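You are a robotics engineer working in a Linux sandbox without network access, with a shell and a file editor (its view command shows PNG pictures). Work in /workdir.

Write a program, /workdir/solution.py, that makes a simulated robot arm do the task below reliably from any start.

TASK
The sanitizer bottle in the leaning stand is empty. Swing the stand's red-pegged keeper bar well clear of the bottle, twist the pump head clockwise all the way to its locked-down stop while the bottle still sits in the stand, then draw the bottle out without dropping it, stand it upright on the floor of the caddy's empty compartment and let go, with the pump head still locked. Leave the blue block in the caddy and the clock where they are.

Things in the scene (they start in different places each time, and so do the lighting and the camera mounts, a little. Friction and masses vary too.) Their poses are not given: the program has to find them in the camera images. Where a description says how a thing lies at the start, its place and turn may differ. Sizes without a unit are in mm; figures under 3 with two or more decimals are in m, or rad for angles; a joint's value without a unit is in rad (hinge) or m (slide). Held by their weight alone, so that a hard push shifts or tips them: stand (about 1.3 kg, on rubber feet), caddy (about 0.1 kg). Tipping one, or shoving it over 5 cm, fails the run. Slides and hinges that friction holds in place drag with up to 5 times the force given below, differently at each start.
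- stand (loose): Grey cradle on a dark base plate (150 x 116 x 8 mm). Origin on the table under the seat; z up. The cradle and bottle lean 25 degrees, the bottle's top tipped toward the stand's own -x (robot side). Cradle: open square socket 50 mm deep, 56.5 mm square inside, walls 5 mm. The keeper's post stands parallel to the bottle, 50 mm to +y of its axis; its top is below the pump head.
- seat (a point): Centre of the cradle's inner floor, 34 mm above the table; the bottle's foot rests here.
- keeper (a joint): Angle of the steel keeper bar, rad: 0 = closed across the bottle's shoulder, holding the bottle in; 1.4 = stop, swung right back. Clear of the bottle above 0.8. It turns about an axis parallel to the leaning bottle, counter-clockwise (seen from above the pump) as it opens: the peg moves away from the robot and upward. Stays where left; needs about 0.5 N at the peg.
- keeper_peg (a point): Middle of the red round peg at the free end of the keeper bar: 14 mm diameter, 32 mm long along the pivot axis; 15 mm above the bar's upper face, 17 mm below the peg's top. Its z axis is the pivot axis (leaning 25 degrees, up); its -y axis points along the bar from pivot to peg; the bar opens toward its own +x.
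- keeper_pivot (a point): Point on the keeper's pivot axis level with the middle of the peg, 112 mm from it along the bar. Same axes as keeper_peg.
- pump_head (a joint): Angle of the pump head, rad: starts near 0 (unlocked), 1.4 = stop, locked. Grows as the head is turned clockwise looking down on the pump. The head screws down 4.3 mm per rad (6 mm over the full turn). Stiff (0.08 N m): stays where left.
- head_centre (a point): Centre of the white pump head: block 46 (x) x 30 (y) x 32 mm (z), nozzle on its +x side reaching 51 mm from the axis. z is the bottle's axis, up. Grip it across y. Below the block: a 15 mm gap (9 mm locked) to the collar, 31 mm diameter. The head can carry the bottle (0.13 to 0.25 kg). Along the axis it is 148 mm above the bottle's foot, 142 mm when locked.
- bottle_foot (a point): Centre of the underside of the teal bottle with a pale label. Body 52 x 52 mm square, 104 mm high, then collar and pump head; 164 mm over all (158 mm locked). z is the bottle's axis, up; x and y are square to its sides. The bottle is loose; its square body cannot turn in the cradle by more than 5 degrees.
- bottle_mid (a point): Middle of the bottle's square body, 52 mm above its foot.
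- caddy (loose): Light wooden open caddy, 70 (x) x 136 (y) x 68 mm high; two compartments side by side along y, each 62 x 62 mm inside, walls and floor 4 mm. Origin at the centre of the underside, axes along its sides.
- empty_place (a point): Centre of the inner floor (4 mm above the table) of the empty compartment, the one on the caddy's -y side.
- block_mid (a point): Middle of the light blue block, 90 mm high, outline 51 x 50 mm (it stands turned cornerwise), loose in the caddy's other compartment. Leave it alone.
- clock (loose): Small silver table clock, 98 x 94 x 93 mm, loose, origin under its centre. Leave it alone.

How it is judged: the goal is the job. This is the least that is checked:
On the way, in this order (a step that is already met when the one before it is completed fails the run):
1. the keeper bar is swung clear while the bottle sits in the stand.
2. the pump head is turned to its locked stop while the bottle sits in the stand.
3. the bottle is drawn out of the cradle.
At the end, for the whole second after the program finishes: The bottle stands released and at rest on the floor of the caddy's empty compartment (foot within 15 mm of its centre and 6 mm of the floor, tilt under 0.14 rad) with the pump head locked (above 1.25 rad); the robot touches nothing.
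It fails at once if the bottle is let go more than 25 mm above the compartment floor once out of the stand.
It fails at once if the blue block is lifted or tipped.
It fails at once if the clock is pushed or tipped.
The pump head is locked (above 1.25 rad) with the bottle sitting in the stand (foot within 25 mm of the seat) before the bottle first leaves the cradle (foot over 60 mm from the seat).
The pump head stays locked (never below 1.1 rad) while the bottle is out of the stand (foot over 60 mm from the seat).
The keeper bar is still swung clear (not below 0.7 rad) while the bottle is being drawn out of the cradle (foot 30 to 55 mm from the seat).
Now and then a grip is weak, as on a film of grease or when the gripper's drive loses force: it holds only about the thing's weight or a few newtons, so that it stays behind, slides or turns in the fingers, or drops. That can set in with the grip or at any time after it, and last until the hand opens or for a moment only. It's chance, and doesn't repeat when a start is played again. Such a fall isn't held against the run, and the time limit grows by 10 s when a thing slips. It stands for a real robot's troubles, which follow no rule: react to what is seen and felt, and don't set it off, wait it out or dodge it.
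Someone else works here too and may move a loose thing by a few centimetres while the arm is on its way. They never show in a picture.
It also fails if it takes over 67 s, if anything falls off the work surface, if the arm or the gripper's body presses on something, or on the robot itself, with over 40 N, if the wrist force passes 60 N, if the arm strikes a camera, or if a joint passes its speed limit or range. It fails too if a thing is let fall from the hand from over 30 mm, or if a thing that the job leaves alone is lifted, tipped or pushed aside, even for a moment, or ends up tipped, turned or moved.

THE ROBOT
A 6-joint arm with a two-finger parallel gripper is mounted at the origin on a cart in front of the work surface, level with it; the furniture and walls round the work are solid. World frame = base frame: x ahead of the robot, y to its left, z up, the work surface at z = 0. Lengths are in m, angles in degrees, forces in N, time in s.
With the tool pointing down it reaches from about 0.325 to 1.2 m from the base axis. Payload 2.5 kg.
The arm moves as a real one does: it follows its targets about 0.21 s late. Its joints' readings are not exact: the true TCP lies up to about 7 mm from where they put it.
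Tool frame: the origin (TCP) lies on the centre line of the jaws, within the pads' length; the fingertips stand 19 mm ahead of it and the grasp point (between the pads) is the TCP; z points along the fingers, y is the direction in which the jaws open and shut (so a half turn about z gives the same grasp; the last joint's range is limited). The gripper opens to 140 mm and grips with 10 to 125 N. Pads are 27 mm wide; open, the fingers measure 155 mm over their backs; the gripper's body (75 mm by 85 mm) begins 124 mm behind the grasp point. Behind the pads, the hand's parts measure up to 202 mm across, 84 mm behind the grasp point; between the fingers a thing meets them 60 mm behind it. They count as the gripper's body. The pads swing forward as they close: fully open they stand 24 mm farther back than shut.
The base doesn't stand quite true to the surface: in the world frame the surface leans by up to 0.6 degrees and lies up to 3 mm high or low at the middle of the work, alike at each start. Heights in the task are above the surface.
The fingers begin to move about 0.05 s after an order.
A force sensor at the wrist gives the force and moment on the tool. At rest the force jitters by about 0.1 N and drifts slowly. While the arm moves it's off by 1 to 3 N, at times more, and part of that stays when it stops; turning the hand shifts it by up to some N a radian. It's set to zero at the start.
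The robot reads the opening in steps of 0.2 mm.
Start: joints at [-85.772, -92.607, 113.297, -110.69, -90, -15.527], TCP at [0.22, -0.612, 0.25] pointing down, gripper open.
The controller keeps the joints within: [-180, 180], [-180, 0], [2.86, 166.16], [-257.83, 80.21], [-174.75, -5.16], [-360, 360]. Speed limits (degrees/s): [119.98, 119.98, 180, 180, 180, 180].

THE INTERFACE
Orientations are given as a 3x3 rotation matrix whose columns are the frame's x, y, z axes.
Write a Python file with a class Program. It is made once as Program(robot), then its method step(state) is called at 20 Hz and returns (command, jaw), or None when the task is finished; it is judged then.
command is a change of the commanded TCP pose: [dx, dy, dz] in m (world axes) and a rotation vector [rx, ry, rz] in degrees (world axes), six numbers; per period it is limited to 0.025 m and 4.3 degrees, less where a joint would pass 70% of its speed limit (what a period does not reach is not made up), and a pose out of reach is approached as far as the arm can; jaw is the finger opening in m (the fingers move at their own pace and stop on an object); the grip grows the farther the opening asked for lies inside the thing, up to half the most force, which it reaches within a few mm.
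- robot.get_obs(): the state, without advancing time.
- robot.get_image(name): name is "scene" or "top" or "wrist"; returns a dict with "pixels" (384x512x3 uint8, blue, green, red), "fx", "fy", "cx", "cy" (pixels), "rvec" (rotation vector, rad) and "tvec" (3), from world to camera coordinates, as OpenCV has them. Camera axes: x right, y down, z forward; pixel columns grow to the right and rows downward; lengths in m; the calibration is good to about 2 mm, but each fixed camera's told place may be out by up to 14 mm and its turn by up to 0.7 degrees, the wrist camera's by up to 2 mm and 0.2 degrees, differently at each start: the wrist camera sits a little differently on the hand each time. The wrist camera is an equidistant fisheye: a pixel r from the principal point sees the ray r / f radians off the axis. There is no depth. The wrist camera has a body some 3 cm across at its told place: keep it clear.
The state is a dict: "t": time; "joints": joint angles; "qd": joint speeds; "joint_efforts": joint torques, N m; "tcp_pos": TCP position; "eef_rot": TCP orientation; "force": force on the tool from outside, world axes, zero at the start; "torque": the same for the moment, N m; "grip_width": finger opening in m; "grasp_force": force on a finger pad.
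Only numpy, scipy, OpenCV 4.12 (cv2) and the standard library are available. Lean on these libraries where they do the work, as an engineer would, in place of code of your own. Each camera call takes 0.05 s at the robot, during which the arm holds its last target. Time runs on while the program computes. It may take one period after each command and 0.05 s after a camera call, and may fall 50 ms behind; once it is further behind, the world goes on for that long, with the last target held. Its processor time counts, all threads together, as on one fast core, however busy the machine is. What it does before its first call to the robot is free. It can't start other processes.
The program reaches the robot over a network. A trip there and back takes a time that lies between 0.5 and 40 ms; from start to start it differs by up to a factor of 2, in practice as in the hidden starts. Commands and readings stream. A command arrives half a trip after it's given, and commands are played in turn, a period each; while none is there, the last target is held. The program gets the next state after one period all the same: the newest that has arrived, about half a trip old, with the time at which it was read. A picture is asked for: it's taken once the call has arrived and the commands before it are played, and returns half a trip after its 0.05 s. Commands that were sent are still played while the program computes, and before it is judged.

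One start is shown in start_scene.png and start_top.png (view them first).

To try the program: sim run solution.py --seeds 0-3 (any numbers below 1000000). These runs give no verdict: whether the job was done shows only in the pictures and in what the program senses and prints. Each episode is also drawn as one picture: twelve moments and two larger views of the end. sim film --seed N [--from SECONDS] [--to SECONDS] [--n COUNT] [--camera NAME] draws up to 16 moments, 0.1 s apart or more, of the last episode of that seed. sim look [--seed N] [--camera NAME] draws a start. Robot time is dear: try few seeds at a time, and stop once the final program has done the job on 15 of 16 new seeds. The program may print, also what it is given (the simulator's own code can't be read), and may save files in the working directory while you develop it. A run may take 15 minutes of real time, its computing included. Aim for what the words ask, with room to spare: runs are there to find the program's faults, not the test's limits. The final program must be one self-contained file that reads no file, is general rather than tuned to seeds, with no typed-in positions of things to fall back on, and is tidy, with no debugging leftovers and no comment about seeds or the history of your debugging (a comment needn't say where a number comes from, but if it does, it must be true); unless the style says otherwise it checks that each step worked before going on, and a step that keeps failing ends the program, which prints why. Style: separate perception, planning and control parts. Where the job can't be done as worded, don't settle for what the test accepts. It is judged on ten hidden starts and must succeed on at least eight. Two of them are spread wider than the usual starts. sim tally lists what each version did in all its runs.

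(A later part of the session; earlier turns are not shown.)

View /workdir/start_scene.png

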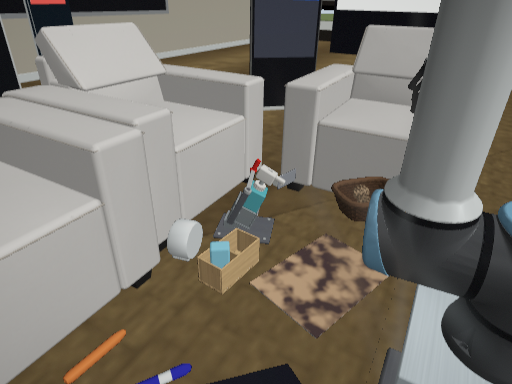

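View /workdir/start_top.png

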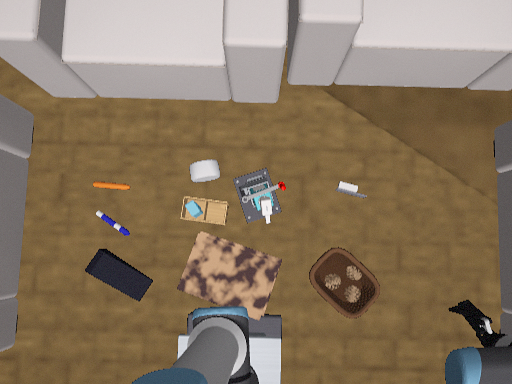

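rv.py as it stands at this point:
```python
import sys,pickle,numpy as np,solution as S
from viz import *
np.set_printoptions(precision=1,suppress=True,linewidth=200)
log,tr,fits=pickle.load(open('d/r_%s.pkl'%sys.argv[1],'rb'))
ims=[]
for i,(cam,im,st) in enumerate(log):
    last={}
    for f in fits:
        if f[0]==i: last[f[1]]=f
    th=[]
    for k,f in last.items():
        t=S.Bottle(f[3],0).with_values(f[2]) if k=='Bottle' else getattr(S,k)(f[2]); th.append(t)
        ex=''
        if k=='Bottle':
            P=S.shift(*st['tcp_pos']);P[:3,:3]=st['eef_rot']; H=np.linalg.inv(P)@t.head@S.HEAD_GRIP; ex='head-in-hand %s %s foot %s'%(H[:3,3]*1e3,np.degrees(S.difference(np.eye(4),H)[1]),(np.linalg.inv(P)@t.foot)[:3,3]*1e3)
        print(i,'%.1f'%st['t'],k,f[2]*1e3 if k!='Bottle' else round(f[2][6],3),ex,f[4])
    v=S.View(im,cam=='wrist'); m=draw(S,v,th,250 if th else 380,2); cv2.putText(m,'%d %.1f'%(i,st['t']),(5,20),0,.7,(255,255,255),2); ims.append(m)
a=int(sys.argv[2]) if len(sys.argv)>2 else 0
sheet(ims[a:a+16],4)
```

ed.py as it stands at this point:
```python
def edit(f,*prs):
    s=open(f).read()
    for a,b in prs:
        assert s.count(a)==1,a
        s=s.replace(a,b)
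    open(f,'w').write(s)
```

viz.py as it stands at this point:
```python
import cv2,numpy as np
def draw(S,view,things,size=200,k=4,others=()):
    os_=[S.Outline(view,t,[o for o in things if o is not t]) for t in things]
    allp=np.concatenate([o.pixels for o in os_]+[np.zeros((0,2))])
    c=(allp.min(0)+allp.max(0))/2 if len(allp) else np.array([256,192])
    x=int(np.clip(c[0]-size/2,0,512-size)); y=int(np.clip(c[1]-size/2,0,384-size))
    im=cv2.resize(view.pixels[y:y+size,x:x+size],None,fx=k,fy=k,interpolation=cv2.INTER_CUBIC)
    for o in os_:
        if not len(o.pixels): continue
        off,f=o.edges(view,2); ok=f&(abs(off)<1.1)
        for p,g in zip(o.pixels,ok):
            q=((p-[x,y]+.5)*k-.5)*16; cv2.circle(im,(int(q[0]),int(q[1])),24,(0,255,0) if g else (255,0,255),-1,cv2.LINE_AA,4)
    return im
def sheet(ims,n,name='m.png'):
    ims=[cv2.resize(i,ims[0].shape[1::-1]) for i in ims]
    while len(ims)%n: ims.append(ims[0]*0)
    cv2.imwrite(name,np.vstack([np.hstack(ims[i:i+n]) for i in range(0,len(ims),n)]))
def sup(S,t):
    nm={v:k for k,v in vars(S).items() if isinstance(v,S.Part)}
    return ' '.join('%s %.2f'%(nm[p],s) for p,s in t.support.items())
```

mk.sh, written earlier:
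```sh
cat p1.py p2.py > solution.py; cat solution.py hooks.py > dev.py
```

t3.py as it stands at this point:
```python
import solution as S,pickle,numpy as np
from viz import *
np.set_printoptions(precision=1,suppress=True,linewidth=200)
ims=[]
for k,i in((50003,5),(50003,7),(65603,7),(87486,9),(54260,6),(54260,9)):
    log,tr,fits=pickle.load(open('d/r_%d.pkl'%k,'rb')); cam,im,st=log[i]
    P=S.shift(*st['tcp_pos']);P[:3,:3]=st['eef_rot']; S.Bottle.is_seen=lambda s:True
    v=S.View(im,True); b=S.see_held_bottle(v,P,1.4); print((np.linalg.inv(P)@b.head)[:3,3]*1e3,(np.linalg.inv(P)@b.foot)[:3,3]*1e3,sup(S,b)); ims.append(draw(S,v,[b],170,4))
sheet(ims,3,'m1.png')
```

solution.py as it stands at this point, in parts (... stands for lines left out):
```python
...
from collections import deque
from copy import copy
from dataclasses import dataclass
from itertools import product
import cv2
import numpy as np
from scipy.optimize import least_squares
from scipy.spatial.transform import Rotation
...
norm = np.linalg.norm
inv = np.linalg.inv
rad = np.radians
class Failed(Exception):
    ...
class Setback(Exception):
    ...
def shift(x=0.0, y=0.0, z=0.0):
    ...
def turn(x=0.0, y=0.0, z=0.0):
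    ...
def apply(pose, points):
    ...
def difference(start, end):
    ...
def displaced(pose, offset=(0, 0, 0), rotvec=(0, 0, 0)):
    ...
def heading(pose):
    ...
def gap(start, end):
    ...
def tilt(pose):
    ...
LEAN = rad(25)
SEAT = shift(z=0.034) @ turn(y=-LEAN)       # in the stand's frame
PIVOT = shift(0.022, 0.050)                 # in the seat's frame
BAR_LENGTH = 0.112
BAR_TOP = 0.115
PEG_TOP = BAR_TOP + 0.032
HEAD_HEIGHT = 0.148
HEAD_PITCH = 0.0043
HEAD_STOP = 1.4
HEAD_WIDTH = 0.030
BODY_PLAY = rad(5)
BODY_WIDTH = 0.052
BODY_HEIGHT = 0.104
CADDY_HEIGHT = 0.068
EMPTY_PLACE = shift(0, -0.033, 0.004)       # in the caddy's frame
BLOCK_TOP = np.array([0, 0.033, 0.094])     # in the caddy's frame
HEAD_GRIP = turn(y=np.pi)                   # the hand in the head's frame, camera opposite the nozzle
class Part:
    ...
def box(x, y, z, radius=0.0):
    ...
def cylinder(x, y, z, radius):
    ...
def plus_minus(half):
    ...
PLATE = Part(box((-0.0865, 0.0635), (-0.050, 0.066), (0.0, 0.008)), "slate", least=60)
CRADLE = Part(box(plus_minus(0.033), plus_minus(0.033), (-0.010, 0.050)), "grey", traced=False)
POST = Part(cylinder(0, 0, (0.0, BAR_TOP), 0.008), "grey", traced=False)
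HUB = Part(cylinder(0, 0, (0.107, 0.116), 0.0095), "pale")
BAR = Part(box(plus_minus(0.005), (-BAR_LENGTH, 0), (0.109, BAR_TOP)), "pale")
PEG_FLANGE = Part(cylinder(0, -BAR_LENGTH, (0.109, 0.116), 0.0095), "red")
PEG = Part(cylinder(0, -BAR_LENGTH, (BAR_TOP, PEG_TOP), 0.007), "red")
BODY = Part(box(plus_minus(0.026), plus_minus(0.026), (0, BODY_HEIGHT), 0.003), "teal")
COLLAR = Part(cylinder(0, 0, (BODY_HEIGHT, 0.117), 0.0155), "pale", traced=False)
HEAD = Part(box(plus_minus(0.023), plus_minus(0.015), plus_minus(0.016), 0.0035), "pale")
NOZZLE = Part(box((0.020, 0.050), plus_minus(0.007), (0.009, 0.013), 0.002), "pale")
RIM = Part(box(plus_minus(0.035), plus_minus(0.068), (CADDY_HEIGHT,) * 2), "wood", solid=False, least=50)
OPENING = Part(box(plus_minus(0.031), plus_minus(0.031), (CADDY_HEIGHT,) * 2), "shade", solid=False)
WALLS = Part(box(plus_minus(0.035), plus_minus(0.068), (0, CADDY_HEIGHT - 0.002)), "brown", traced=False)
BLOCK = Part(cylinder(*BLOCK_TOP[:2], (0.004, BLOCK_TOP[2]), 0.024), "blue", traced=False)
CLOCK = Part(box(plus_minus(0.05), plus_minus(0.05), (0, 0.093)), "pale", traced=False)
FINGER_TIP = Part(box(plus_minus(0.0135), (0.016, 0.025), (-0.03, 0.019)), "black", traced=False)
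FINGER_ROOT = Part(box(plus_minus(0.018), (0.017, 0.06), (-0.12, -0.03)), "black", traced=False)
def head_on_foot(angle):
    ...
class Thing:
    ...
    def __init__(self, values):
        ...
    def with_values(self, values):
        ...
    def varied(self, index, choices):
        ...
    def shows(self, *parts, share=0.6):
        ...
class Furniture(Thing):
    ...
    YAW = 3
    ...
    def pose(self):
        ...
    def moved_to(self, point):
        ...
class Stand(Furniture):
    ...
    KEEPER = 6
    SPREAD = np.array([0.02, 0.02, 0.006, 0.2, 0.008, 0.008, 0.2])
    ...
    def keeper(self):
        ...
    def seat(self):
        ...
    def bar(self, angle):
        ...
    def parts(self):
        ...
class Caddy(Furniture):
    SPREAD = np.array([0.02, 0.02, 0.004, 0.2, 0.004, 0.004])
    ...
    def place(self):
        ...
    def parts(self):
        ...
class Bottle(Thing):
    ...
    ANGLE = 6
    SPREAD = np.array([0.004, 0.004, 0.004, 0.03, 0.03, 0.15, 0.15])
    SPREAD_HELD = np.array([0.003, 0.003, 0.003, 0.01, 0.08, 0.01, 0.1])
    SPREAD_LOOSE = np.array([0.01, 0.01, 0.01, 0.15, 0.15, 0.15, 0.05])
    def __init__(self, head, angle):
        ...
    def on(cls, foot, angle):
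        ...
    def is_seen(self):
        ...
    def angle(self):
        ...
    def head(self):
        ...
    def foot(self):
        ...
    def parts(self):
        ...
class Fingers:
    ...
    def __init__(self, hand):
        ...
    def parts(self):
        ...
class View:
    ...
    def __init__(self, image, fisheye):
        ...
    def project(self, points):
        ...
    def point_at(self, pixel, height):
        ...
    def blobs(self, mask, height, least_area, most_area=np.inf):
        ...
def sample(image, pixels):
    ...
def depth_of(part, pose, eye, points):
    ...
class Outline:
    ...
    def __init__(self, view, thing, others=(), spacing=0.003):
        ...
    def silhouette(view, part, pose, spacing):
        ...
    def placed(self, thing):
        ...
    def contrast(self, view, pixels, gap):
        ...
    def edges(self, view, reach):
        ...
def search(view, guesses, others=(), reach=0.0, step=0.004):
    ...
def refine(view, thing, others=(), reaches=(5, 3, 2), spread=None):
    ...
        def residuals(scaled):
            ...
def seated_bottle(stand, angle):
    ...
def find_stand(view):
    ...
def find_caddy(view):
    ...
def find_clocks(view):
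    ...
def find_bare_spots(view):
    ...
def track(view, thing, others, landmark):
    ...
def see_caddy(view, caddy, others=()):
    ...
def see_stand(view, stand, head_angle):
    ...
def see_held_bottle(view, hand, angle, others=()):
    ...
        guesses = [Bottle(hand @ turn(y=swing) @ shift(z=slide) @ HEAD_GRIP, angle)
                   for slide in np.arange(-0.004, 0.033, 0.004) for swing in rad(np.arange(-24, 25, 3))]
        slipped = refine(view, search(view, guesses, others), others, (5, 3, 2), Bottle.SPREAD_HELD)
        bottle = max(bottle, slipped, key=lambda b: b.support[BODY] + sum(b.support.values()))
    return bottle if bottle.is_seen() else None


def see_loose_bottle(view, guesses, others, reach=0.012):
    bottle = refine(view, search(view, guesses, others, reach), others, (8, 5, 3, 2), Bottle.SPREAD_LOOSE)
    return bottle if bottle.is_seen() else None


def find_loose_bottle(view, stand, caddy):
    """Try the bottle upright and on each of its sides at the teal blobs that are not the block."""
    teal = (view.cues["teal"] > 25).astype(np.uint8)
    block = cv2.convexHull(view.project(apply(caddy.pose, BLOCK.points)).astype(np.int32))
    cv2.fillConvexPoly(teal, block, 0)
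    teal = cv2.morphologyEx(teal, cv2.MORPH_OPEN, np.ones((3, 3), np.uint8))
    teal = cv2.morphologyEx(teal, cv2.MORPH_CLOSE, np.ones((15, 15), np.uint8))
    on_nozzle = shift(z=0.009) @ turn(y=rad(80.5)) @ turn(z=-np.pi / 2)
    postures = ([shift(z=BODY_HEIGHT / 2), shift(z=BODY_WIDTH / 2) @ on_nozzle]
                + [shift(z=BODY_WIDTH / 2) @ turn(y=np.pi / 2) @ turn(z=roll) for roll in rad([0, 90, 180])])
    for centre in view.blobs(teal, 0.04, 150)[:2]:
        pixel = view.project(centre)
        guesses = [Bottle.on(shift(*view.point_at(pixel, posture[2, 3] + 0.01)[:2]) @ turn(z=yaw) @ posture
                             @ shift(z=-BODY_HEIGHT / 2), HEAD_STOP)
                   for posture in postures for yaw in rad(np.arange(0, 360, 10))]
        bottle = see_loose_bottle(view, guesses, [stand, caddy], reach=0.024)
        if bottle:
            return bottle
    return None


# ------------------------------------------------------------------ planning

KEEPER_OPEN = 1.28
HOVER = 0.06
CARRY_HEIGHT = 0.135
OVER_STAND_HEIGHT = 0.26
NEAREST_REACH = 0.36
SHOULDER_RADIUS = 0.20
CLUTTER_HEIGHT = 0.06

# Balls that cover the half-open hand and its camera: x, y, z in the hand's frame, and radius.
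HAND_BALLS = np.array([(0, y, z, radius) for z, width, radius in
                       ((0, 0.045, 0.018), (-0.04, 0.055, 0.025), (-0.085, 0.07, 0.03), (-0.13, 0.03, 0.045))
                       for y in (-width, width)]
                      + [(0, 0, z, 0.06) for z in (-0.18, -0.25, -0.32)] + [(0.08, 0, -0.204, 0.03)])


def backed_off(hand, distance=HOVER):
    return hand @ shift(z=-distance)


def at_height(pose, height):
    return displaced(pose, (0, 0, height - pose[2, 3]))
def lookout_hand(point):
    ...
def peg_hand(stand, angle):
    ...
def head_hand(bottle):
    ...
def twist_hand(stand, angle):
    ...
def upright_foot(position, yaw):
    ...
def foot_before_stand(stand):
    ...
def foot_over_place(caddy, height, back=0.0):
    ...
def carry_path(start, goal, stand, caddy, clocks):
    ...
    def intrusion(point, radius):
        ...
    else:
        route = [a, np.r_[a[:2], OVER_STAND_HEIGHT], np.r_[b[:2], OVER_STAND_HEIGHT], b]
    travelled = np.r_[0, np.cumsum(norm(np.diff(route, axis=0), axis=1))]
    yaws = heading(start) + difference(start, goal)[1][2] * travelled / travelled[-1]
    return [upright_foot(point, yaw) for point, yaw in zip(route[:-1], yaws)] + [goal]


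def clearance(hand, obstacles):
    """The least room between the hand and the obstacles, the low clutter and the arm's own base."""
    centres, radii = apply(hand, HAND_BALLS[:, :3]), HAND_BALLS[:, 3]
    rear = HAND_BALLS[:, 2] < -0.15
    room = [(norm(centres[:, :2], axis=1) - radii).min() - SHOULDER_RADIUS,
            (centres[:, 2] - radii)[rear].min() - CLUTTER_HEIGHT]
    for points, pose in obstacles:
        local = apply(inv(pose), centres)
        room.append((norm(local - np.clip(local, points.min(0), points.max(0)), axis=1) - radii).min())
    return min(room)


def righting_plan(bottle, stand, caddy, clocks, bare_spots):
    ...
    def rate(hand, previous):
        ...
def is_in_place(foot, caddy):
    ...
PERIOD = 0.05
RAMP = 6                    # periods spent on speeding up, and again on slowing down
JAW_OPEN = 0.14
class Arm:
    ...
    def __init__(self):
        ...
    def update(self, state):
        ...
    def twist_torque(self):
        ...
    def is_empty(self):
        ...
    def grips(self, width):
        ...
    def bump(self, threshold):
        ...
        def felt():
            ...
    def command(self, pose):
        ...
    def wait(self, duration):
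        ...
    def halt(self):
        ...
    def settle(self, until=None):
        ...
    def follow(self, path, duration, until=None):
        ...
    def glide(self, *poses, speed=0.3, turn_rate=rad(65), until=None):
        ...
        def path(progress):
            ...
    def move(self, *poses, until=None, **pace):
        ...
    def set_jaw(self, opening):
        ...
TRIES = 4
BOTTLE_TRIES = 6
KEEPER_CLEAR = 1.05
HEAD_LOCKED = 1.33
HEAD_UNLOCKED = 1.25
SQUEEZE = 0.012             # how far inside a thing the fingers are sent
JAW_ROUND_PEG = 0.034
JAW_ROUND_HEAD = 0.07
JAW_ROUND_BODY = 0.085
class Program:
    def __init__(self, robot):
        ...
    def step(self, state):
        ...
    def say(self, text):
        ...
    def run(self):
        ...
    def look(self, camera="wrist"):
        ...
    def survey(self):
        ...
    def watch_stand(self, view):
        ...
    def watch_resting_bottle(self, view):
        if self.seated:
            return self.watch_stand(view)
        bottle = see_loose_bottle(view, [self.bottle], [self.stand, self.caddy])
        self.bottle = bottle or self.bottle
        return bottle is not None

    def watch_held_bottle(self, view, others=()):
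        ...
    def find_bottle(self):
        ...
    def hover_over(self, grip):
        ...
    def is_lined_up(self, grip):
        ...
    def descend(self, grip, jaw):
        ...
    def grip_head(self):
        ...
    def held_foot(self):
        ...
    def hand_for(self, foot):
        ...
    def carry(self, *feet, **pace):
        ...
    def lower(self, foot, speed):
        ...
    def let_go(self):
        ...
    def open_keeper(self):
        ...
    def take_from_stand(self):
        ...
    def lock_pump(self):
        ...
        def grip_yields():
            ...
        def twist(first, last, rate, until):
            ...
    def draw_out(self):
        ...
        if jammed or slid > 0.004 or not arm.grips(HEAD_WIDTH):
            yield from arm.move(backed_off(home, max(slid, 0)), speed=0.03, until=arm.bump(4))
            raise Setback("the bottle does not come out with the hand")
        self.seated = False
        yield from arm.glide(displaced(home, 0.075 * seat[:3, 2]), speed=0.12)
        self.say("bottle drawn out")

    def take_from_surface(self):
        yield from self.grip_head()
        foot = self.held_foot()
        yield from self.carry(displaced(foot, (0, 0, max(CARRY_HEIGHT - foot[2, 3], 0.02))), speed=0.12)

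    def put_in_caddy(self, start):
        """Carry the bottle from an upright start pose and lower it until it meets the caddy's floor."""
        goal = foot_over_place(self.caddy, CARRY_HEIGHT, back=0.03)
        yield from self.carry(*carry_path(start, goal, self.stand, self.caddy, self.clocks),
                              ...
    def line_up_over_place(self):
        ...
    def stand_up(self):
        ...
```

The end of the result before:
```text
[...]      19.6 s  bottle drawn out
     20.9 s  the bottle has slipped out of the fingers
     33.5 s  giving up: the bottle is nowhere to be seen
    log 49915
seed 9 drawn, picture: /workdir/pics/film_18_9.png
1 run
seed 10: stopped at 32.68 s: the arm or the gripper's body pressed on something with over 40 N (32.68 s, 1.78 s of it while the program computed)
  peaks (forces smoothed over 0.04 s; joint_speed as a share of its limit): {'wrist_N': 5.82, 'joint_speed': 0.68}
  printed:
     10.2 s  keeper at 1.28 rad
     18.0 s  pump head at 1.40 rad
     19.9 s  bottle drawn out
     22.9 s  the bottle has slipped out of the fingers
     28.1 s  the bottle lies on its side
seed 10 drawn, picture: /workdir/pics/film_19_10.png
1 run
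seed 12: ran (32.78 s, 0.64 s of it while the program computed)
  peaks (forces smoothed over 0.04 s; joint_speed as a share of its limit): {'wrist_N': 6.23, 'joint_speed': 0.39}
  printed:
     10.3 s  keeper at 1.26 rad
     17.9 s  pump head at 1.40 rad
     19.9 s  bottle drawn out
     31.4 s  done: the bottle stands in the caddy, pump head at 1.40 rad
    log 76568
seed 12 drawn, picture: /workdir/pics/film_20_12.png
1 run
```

```bash
cd /workdir; python3 rv.py 76568 | grep Bottle | tail -7; python3 rv.py 49915 6 | tail -12; python3 -c "
import pickle,numpy as np
l,tr,f=pickle.load(open('d/r_66276.pkl','rb'))
for s,T,j in tr[-60::6]: print(round(s['t'],1),s['tcp_pos'].round(3),s['joints'].round(0))"
```

View /workdir/pics/film_18_9.png

View /workdir/pics/film_19_10.png

View /workdir/m.png

```text
5 17.9 Bottle 1.395 head-in-hand [-0.5 -0.8 -0.7] [-0.1  0.8  0.1] foot [  1.5  -0.5 141.3] {'BODY': 1.0, 'HEAD': 1.0, 'NOZZLE': 1.0}
6 19.1 Bottle 1.397 head-in-hand [-0.4 -0.8 -0.8] [-0.3  0.4  0.1] foot [  0.6  -0.2 141.2] {'BODY': 1.0, 'HEAD': 1.0, 'NOZZLE': 1.0}
7 22.7 Bottle 1.408 head-in-hand [-0.4 -0.8 -0. ] [ 0.  -1.  -0.2] foot [ -2.8  -0.9 141.9] {'BODY': 1.0, 'HEAD': 1.0, 'NOZZLE': 1.0}
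8 23.8 Bottle 1.409 head-in-hand [-0.3 -0.7 -0.1] [ 0.  -1.  -0.1] foot [ -2.7  -0.8 141.8] {'BODY': 0.97, 'HEAD': 1.0, 'NOZZLE': 1.0}
9 24.9 Bottle 1.41 head-in-hand [-0.4 -0.8  0. ] [-0.  -1.  -0.2] foot [ -2.8  -0.7 141.9] {'BODY': 0.97, 'HEAD': 1.0, 'NOZZLE': 1.0}
10 29.8 Bottle 1.404 head-in-hand [-0.6 -0.7 -0.4] [ 0.2  0.7 -0.1] foot [  1.1  -1.2 141.5] {'BODY': 1.0, 'HEAD': 1.0, 'NOZZLE': 1.0}
11 31.4 Bottle 1.405 head-in-hand [-3.7 -1.  61.2] [0.2 1.7 0.2] foot [  0.4  -1.6 203.1] {'BODY': 1.0, 'HEAD': 1.0, 'NOZZLE': 1.0}
4 17.7 Bottle 1.398 head-in-hand [-0.4  0.2  0.4] [ 0.2  0.4 -0.1] foot [  0.7  -0.3 142.4] {'BODY': 1.0, 'HEAD': 1.0, 'NOZZLE': 1.0}
5 18.8 Bottle 1.402 head-in-hand [-0.3  0.3  0.4] [ 0.2 -0.  -0. ] foot [ -0.4  -0.1 142.4] {'BODY': 1.0, 'HEAD': 1.0, 'NOZZLE': 1.0}
6 22.5 Stand [ 569.2 -100.9    4.4   19.5  -11.4    5.  1261.8]  {'PLATE': 0.85, 'HUB': 0.67, 'BAR': 0.92, 'PEG_FLANGE': 1.0, 'PEG': 0.25}
6 22.5 Bottle 1.401 head-in-hand [-12.3 -32.6 296.1] [-85.3  64.3  61.2] foot [-25.9 106.7 272.8] {'BODY': 1.0, 'HEAD': 0.0, 'NOZZLE': 0.0}
7 25.5 Stand [ 569.7 -100.3    4.7   18.3   -7.4    2.2 1254.3]  {'PLATE': 0.99, 'HUB': 1.0, 'BAR': 0.98, 'PEG_FLANGE': 1.0, 'PEG': 0.5}
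7 25.5 Bottle 1.4 head-in-hand [ 68.6 -26.7 286.1] [ -6.2 -92.5 -20.5] foot [-67.   15.1 281.1] {'BODY': 1.0, 'HEAD': 0.0, 'NOZZLE': 0.0}
8 27.7 Stand [ 570.8 -100.9    4.5   19.    -9.5   -2.8 1261.8]  {'PLATE': 0.85, 'HUB': 1.0, 'BAR': 1.0, 'PEG_FLANGE': 0.0, 'PEG': 0.0}
8 27.7 Bottle 1.394 head-in-hand [-302.7 -260.   293.3] [ -36.7 -100.9   94.7] foot [-406.1 -357.4  291.6] {'BODY': 0.61, 'HEAD': 0.0, 'NOZZLE': 0.0}
9 30.6 Stand [ 569.3 -100.     3.7   20.7   -6.5    0.9 1254. ]  {'PLATE': 0.98, 'HUB': 1.0, 'BAR': 1.0, 'PEG_FLANGE': 1.0, 'PEG': 1.0}
9 30.6 Bottle 1.386 head-in-hand [  65.8 -199.5  295.5] [ -16.8 -100.9  117.3] foot [   5.7 -325.7  320.2] {'BODY': 0.23, 'HEAD': 0.79, 'NOZZLE': 0.0}
10 33.5 Stand [ 565.5 -102.1   -4.2   18.8    8.7    2.2 1259. ]  {'PLATE': 0.91, 'HUB': 0.12, 'BAR': 0.52, 'PEG_FLANGE': 1.0, 'PEG': 1.0}
10 33.5 Bottle 1.495 head-in-hand [-297.6  167.6  287.6] [-7.4 92.6  0.3] foot [-156.8  179.4  280.3] {'BODY': 1.0, 'HEAD': 0.46, 'NOZZLE': 0.0}
29.5 [ 0.336 -0.092  0.298] [ -46. -143.  140. -105.  -89.  -11.]
29.8 [ 0.336 -0.063  0.279] [ -29. -148.  148. -121. -101.   15.]
30.1 [ 0.336 -0.039  0.264] [  -7. -142.  153. -134. -120.   41.]
30.4 [ 0.337 -0.031  0.25 ] [   0. -137.  156. -140. -127.   49.]
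30.7 [ 0.339 -0.03   0.185] [   1. -130.  161. -153. -127.   50.]
31.0 [ 0.345 -0.023  0.117] [   3. -112.  166. -173. -129.   53.]
31.3 [ 0.351 -0.017  0.096] [   5. -104.  166. -180. -130.   55.]
31.6 [ 0.351 -0.016  0.094] [   5. -103.  166. -180. -130.   55.]
31.9 [ 0.351 -0.016  0.094] [   5. -103.  166. -180. -130.   55.]
32.2 [ 0.351 -0.016  0.094] [   5. -103.  166. -180. -130.   56.]
```

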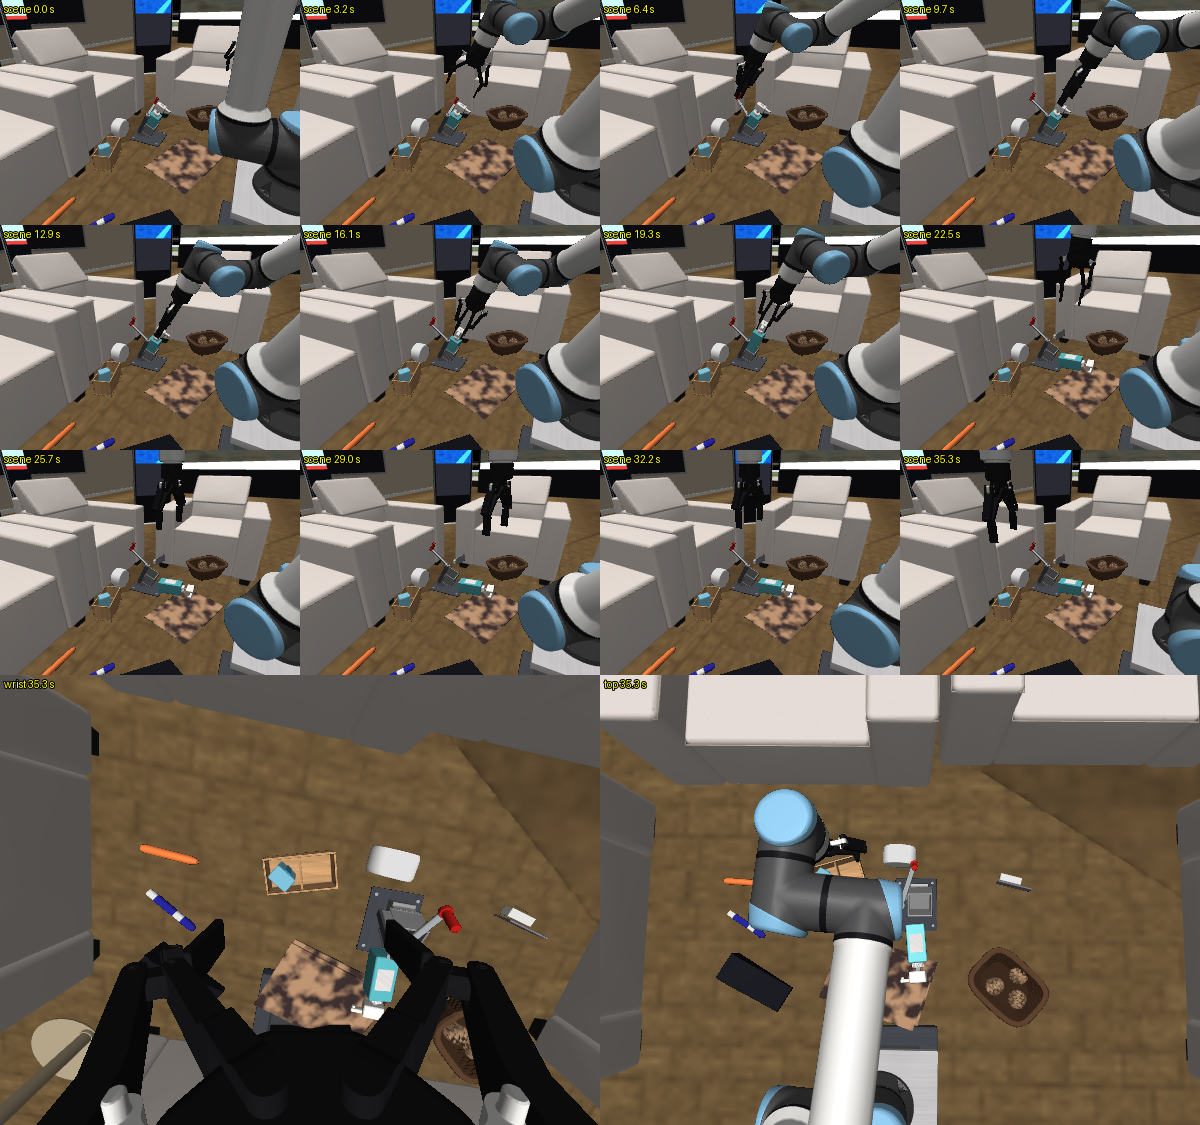

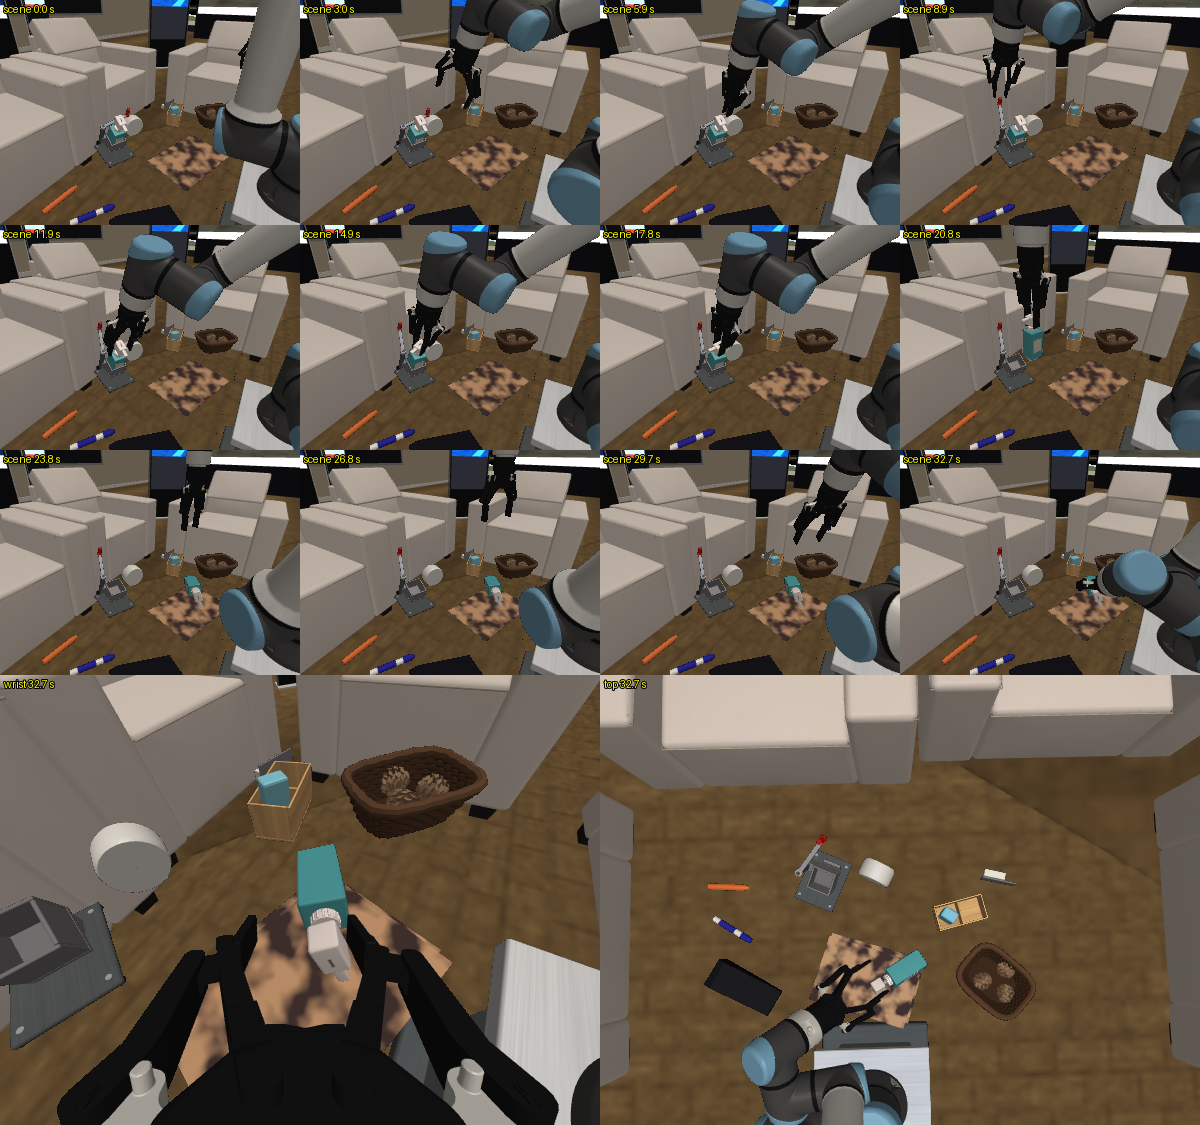

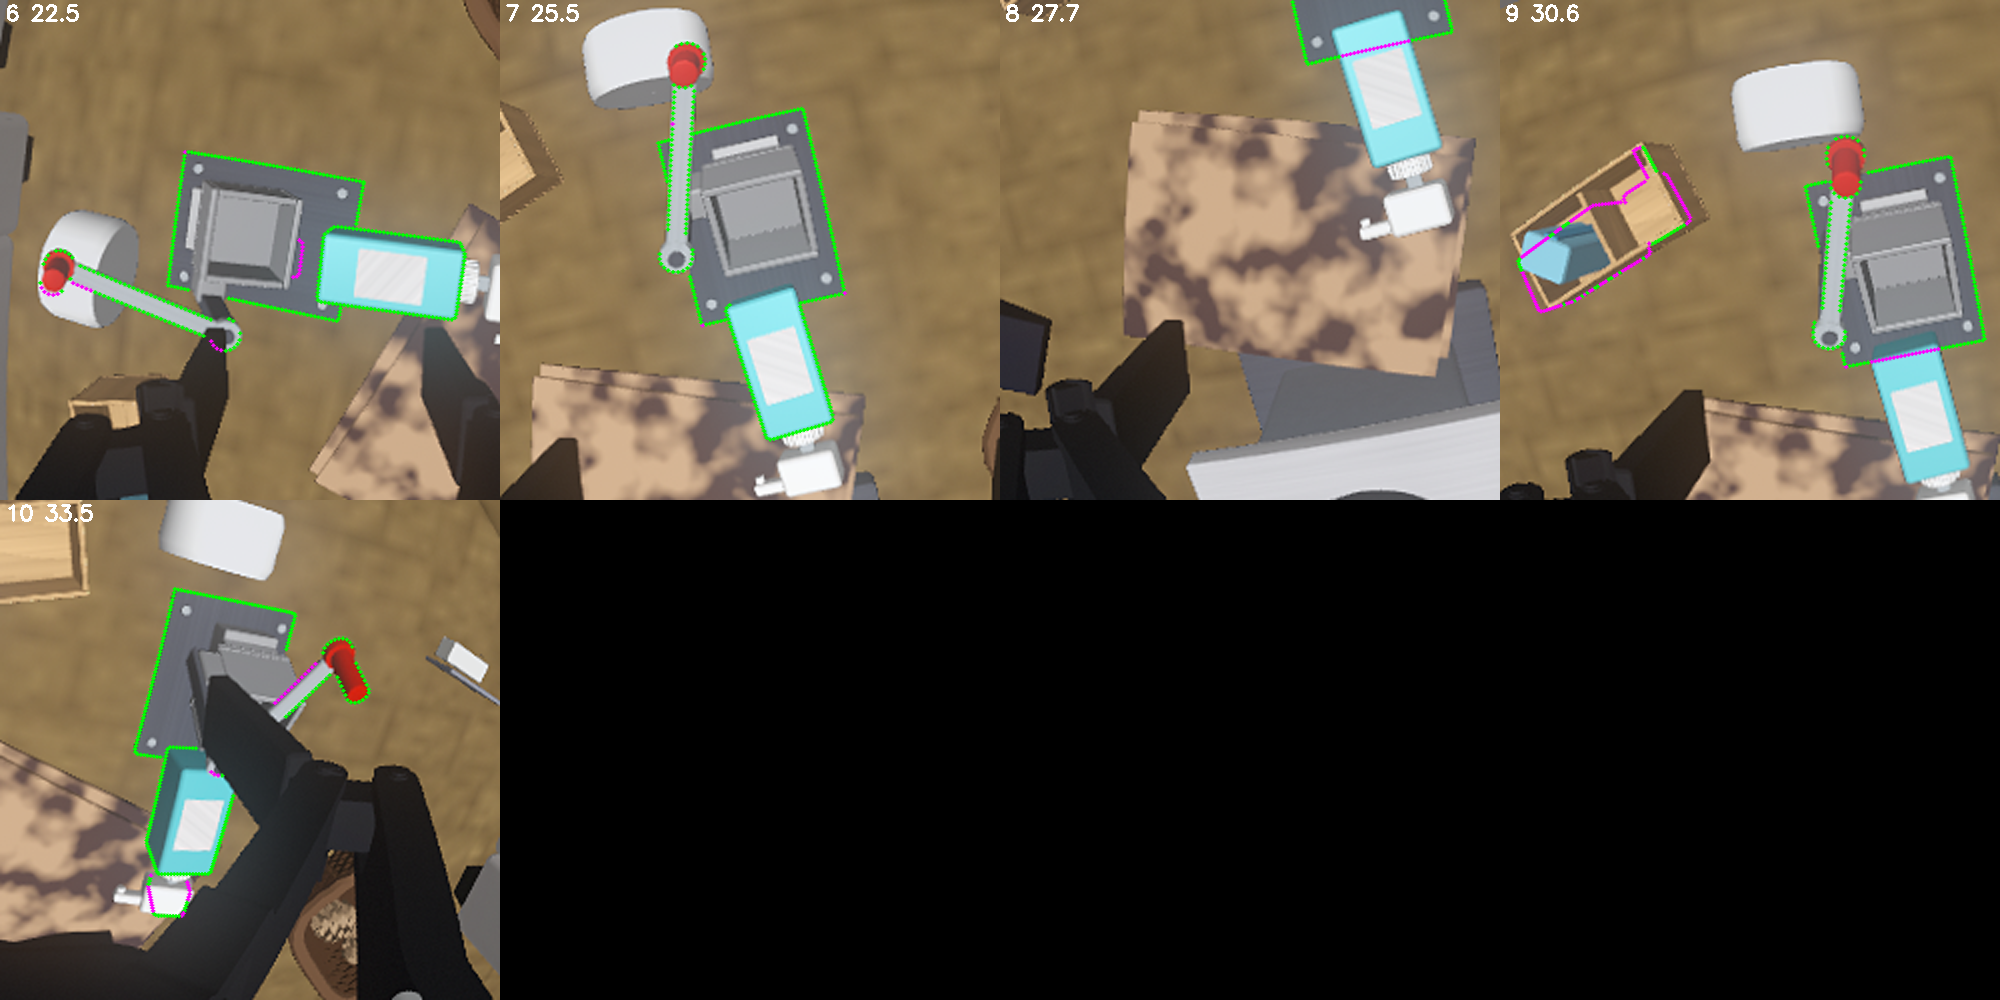

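```bash
cd /workdir; python3 - <<'E'
from ed import edit
s=open('p2.py').read()
a=s.index("def see_loose_bottle"); b=s.index("# ------------------------------------------------------------------ planning")
s=s[:a]+'''def fit_loose_bottle(view, guesses, others, reach):
    return refine(view, search(view, guesses, others, reach), others, (8, 5, 3, 2), Bottle.SPREAD_LOOSE)


def see_loose_bottle(view, expected, others):
    bottle = fit_loose_bottle(view, [expected], others, 0.012)
    return bottle if bottle.is_seen() else None


def find_loose_bottle(view, stand, caddy):
    """Fit the body to the teal blobs that are not the block, then see which way round the head is."""
    teal = (view.cues["teal"] > 25).astype(np.uint8)
    block = cv2.convexHull(view.project(apply(caddy.pose, BLOCK.points)).astype(np.int32))
    cv2.fillConvexPoly(teal, cv2.convexHull(block), 0)
    teal = cv2.morphologyEx(teal, cv2.MORPH_OPEN, np.ones((3, 3), np.uint8))
    teal = cv2.morphologyEx(teal, cv2.MORPH_CLOSE, np.ones((15, 15), np.uint8))
    to_foot = shift(z=-BODY_HEIGHT / 2)
    postures = [(0.0, BODY_HEIGHT / 2), (rad(80), 0.035), (rad(90), 0.03)]      # lean, height of the middle
    others = [stand, caddy]
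    for centre in view.blobs(teal, 0.04, 150)[:2]:
        pixel = view.project(centre)
        guesses = [Bottle.on(shift(*view.point_at(pixel, height + 0.01)[:2], height)
                             @ turn(z=yaw) @ turn(y=lean) @ to_foot, HEAD_STOP)
                   for lean, height in postures for yaw in rad(np.arange(0, 360, 12))]
        body = fit_loose_bottle(view, guesses, others, 0.024)
        if not body.shows(BODY):
            continue
        fits = [refine(view, Bottle.on(body.foot @ inv(to_foot) @ turn(y=end) @ turn(z=roll) @ to_foot, HEAD_STOP),
                       others, (4, 2), Bottle.SPREAD_LOOSE)
                for end in (0, np.pi) for roll in rad([0, 90, 180, 270])]
        bottle = max(fits, key=lambda fit: sum(fit.support.values()))
        if bottle.is_seen():
            return bottle
    return None


'''.replace("cv2.fillConvexPoly(teal, cv2.convexHull(block), 0)","cv2.fillConvexPoly(teal, block, 0)")+s[b:]
open('p2.py','w').write(s)
edit('p2.py',("see_loose_bottle(view, [self.bottle], [","see_loose_bottle(view, self.bottle, ["),
('''def clearance(hand, obstacles):
    """The least room between the hand and the obstacles, the low clutter and the arm's own base."""
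''','''def fold_room(hand):
    """How much nearer to the shoulder the wrist could come before the arm folds onto itself."""
    wrist = backed_off(hand, WRIST_BEHIND_HAND)[:3, 3]
    radius = norm(wrist[:2])
    bearing = np.arctan2(wrist[1], wrist[0]) - np.arcsin(min(WRIST_SIDEWAYS / radius, 1))
    sideways = np.array([-np.sin(bearing), np.cos(bearing), 0])
    link = np.cross(sideways, hand[:3, 2])
    forearm_end = wrist + WRIST_LINK * link / norm(link) - WRIST_SIDEWAYS * sideways
    return min(norm(forearm_end - (0, 0, SHOULDER_HEIGHT)) - TIGHTEST_FOLD, radius - WRIST_SIDEWAYS - 0.04)


def clearance(hand, obstacles=()):
    """The least room between the hand and the obstacles, the low clutter and the arm itself."""
'''),
("    room = [(norm(centres[:, :2], axis=1) - radii).min() - SHOULDER_RADIUS,\n","    room = [fold_room(hand),\n            (norm(centres[:, :2], axis=1) - radii).min() - SHOULDER_RADIUS,\n"),
("SHOULDER_RADIUS = 0.20\nCLUTTER_HEIGHT = 0.06\n","CLUTTER_HEIGHT = 0.06\n\nSHOULDER_RADIUS = 0.20\nSHOULDER_HEIGHT = 0.181\nWRIST_BEHIND_HAND = 0.341\nWRIST_SIDEWAYS = 0.174\nWRIST_LINK = 0.120\nTIGHTEST_FOLD = 0.225\n"),
('''    def take_from_surface(self):
''','''    def take_from_surface(self):
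        if clearance(head_hand(self.bottle)) < 0:
            raise Failed("the bottle stands too near the arm's base to be gripped")
'''))
E
sh mk.sh; cat > t5.py <<'E'
import solution as S,pickle,glob,cv2,numpy as np,time
from viz import *
np.set_printoptions(precision=3,suppress=True,linewidth=200)
for k,ids in((49915,(6,7,8,9,10)),(45189,(7,)),(48315,(7,10)),(66276,(6,7,8)),(69856,(-1,))):
    log,tr,fits=pickle.load(open('d/r_%d.pkl'%k,'rb')); v=S.View(log[0][1],False); sp=S.find_bare_spots(v);cl=S.find_clocks(v)
    s=[S.Stand(x[2]) for x in fits if x[1]=='Stand' and x[0]==4 or x[1]=='Stand' and x[0]==3][-1]; c=S.find_caddy(v)
    fr=[]
    for st,T,j in tr: fr.append((S.fold_room(T),st['joints'][2],st['t']))
    print(k,'min fold',min(fr), 'nominal',min(f for f in fr if f[2]<20))
    for i in ids:
        if i>=len(log): continue
        t=time.time(); b=S.find_loose_bottle(S.View(log[i][1],True),s,c); print('  ',i,'%.2f'%(time.time()-t),b and (b.foot[:3,3],b.foot[:3,2],sup(S,b)))
        if b and S.tilt(b.foot)>1:
            try: g,st=S.righting_plan(b,s,c,cl,sp); print('      slant',180-np.degrees(S.tilt(g)),st[:3,3])
            except S.Failed as e: print('      ',e)
E
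OMP_NUM_THREADS=1 python3 t5.py
```

```text
49915 min fold (np.float64(0.09538421085217538), np.float64(148.82498063240493), 12.3167) nominal (np.float64(0.09538421085217538), np.float64(148.82498063240493), 12.3167)
   6 0.33 (array([ 0.498, -0.088,  0.037]), array([-0.996, -0.083,  0.043]), 'BODY 1.00 HEAD 0.85 NOZZLE 0.57')
      slant 72.99999999999996 [ 0.44 -0.2   0.  ]
   7 0.29 (array([ 0.498, -0.086,  0.036]), array([-0.996, -0.086,  0.023]), 'BODY 0.99 HEAD 0.98 NOZZLE 0.88')
      slant 72.99999999999997 [ 0.44 -0.2   0.  ]
   8 0.31 (array([ 0.5  , -0.088,  0.04 ]), array([-0.996, -0.083,  0.028]), 'BODY 1.00 HEAD 0.76 NOZZLE 0.59')
      slant 72.99999999999997 [ 0.44 -0.2   0.  ]
   9 0.30 (array([ 0.497, -0.087,  0.035]), array([-0.996, -0.081,  0.029]), 'BODY 1.00 HEAD 0.97 NOZZLE 1.00')
      slant 72.99999999999996 [ 0.44 -0.2   0.  ]
   10 0.29 (array([ 0.493, -0.09 ,  0.029]), array([-0.996, -0.077,  0.048]), 'BODY 1.00 HEAD 0.62 NOZZLE 0.95')
      slant 72.99999999999997 [ 0.44 -0.2   0.  ]
45189 min fold (np.float64(0.08753670845056075), np.float64(141.53295157812633), 2.3167) nominal (np.float64(0.08753670845056075), np.float64(141.53295157812633), 2.3167)
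   7 0.30 (array([ 0.397, -0.019,  0.034]), array([-0.958,  0.288,  0.015]), 'BODY 1.00 HEAD 0.79 NOZZLE 0.88')
       there is no room for the hand round the fallen bottle
48315 min fold (np.float64(0.03632819045867089), np.float64(154.41921617781637), 30.5417) nominal (np.float64(0.14899425965729127), np.float64(138.54103761879452), 2.1167)
   7 0.46 None
   10 0.29 (array([0.447, 0.075, 0.009]), array([-0.024,  0.006,  1.   ]), 'BODY 0.96 HEAD 1.00 NOZZLE 1.00')
66276 min fold (np.float64(-0.10948030969009918), np.float64(165.9223389005309), 32.45) nominal (np.float64(0.16141953887404528), np.float64(137.83362809520267), 2.2083)
   6 0.26 None
   7 0.30 None
   8 0.44 None
69856 min fold (np.float64(0.07520989873735459), np.float64(142.47364676403143), 2.225) nominal (np.float64(0.07520989873735459), np.float64(142.47364676403143), 2.225)
   -1 0.27 (array([ 0.64 , -0.095,  0.003]), array([-0.053,  0.014,  0.999]), 'BODY 0.70 HEAD 0.97 NOZZLE 0.89')
```

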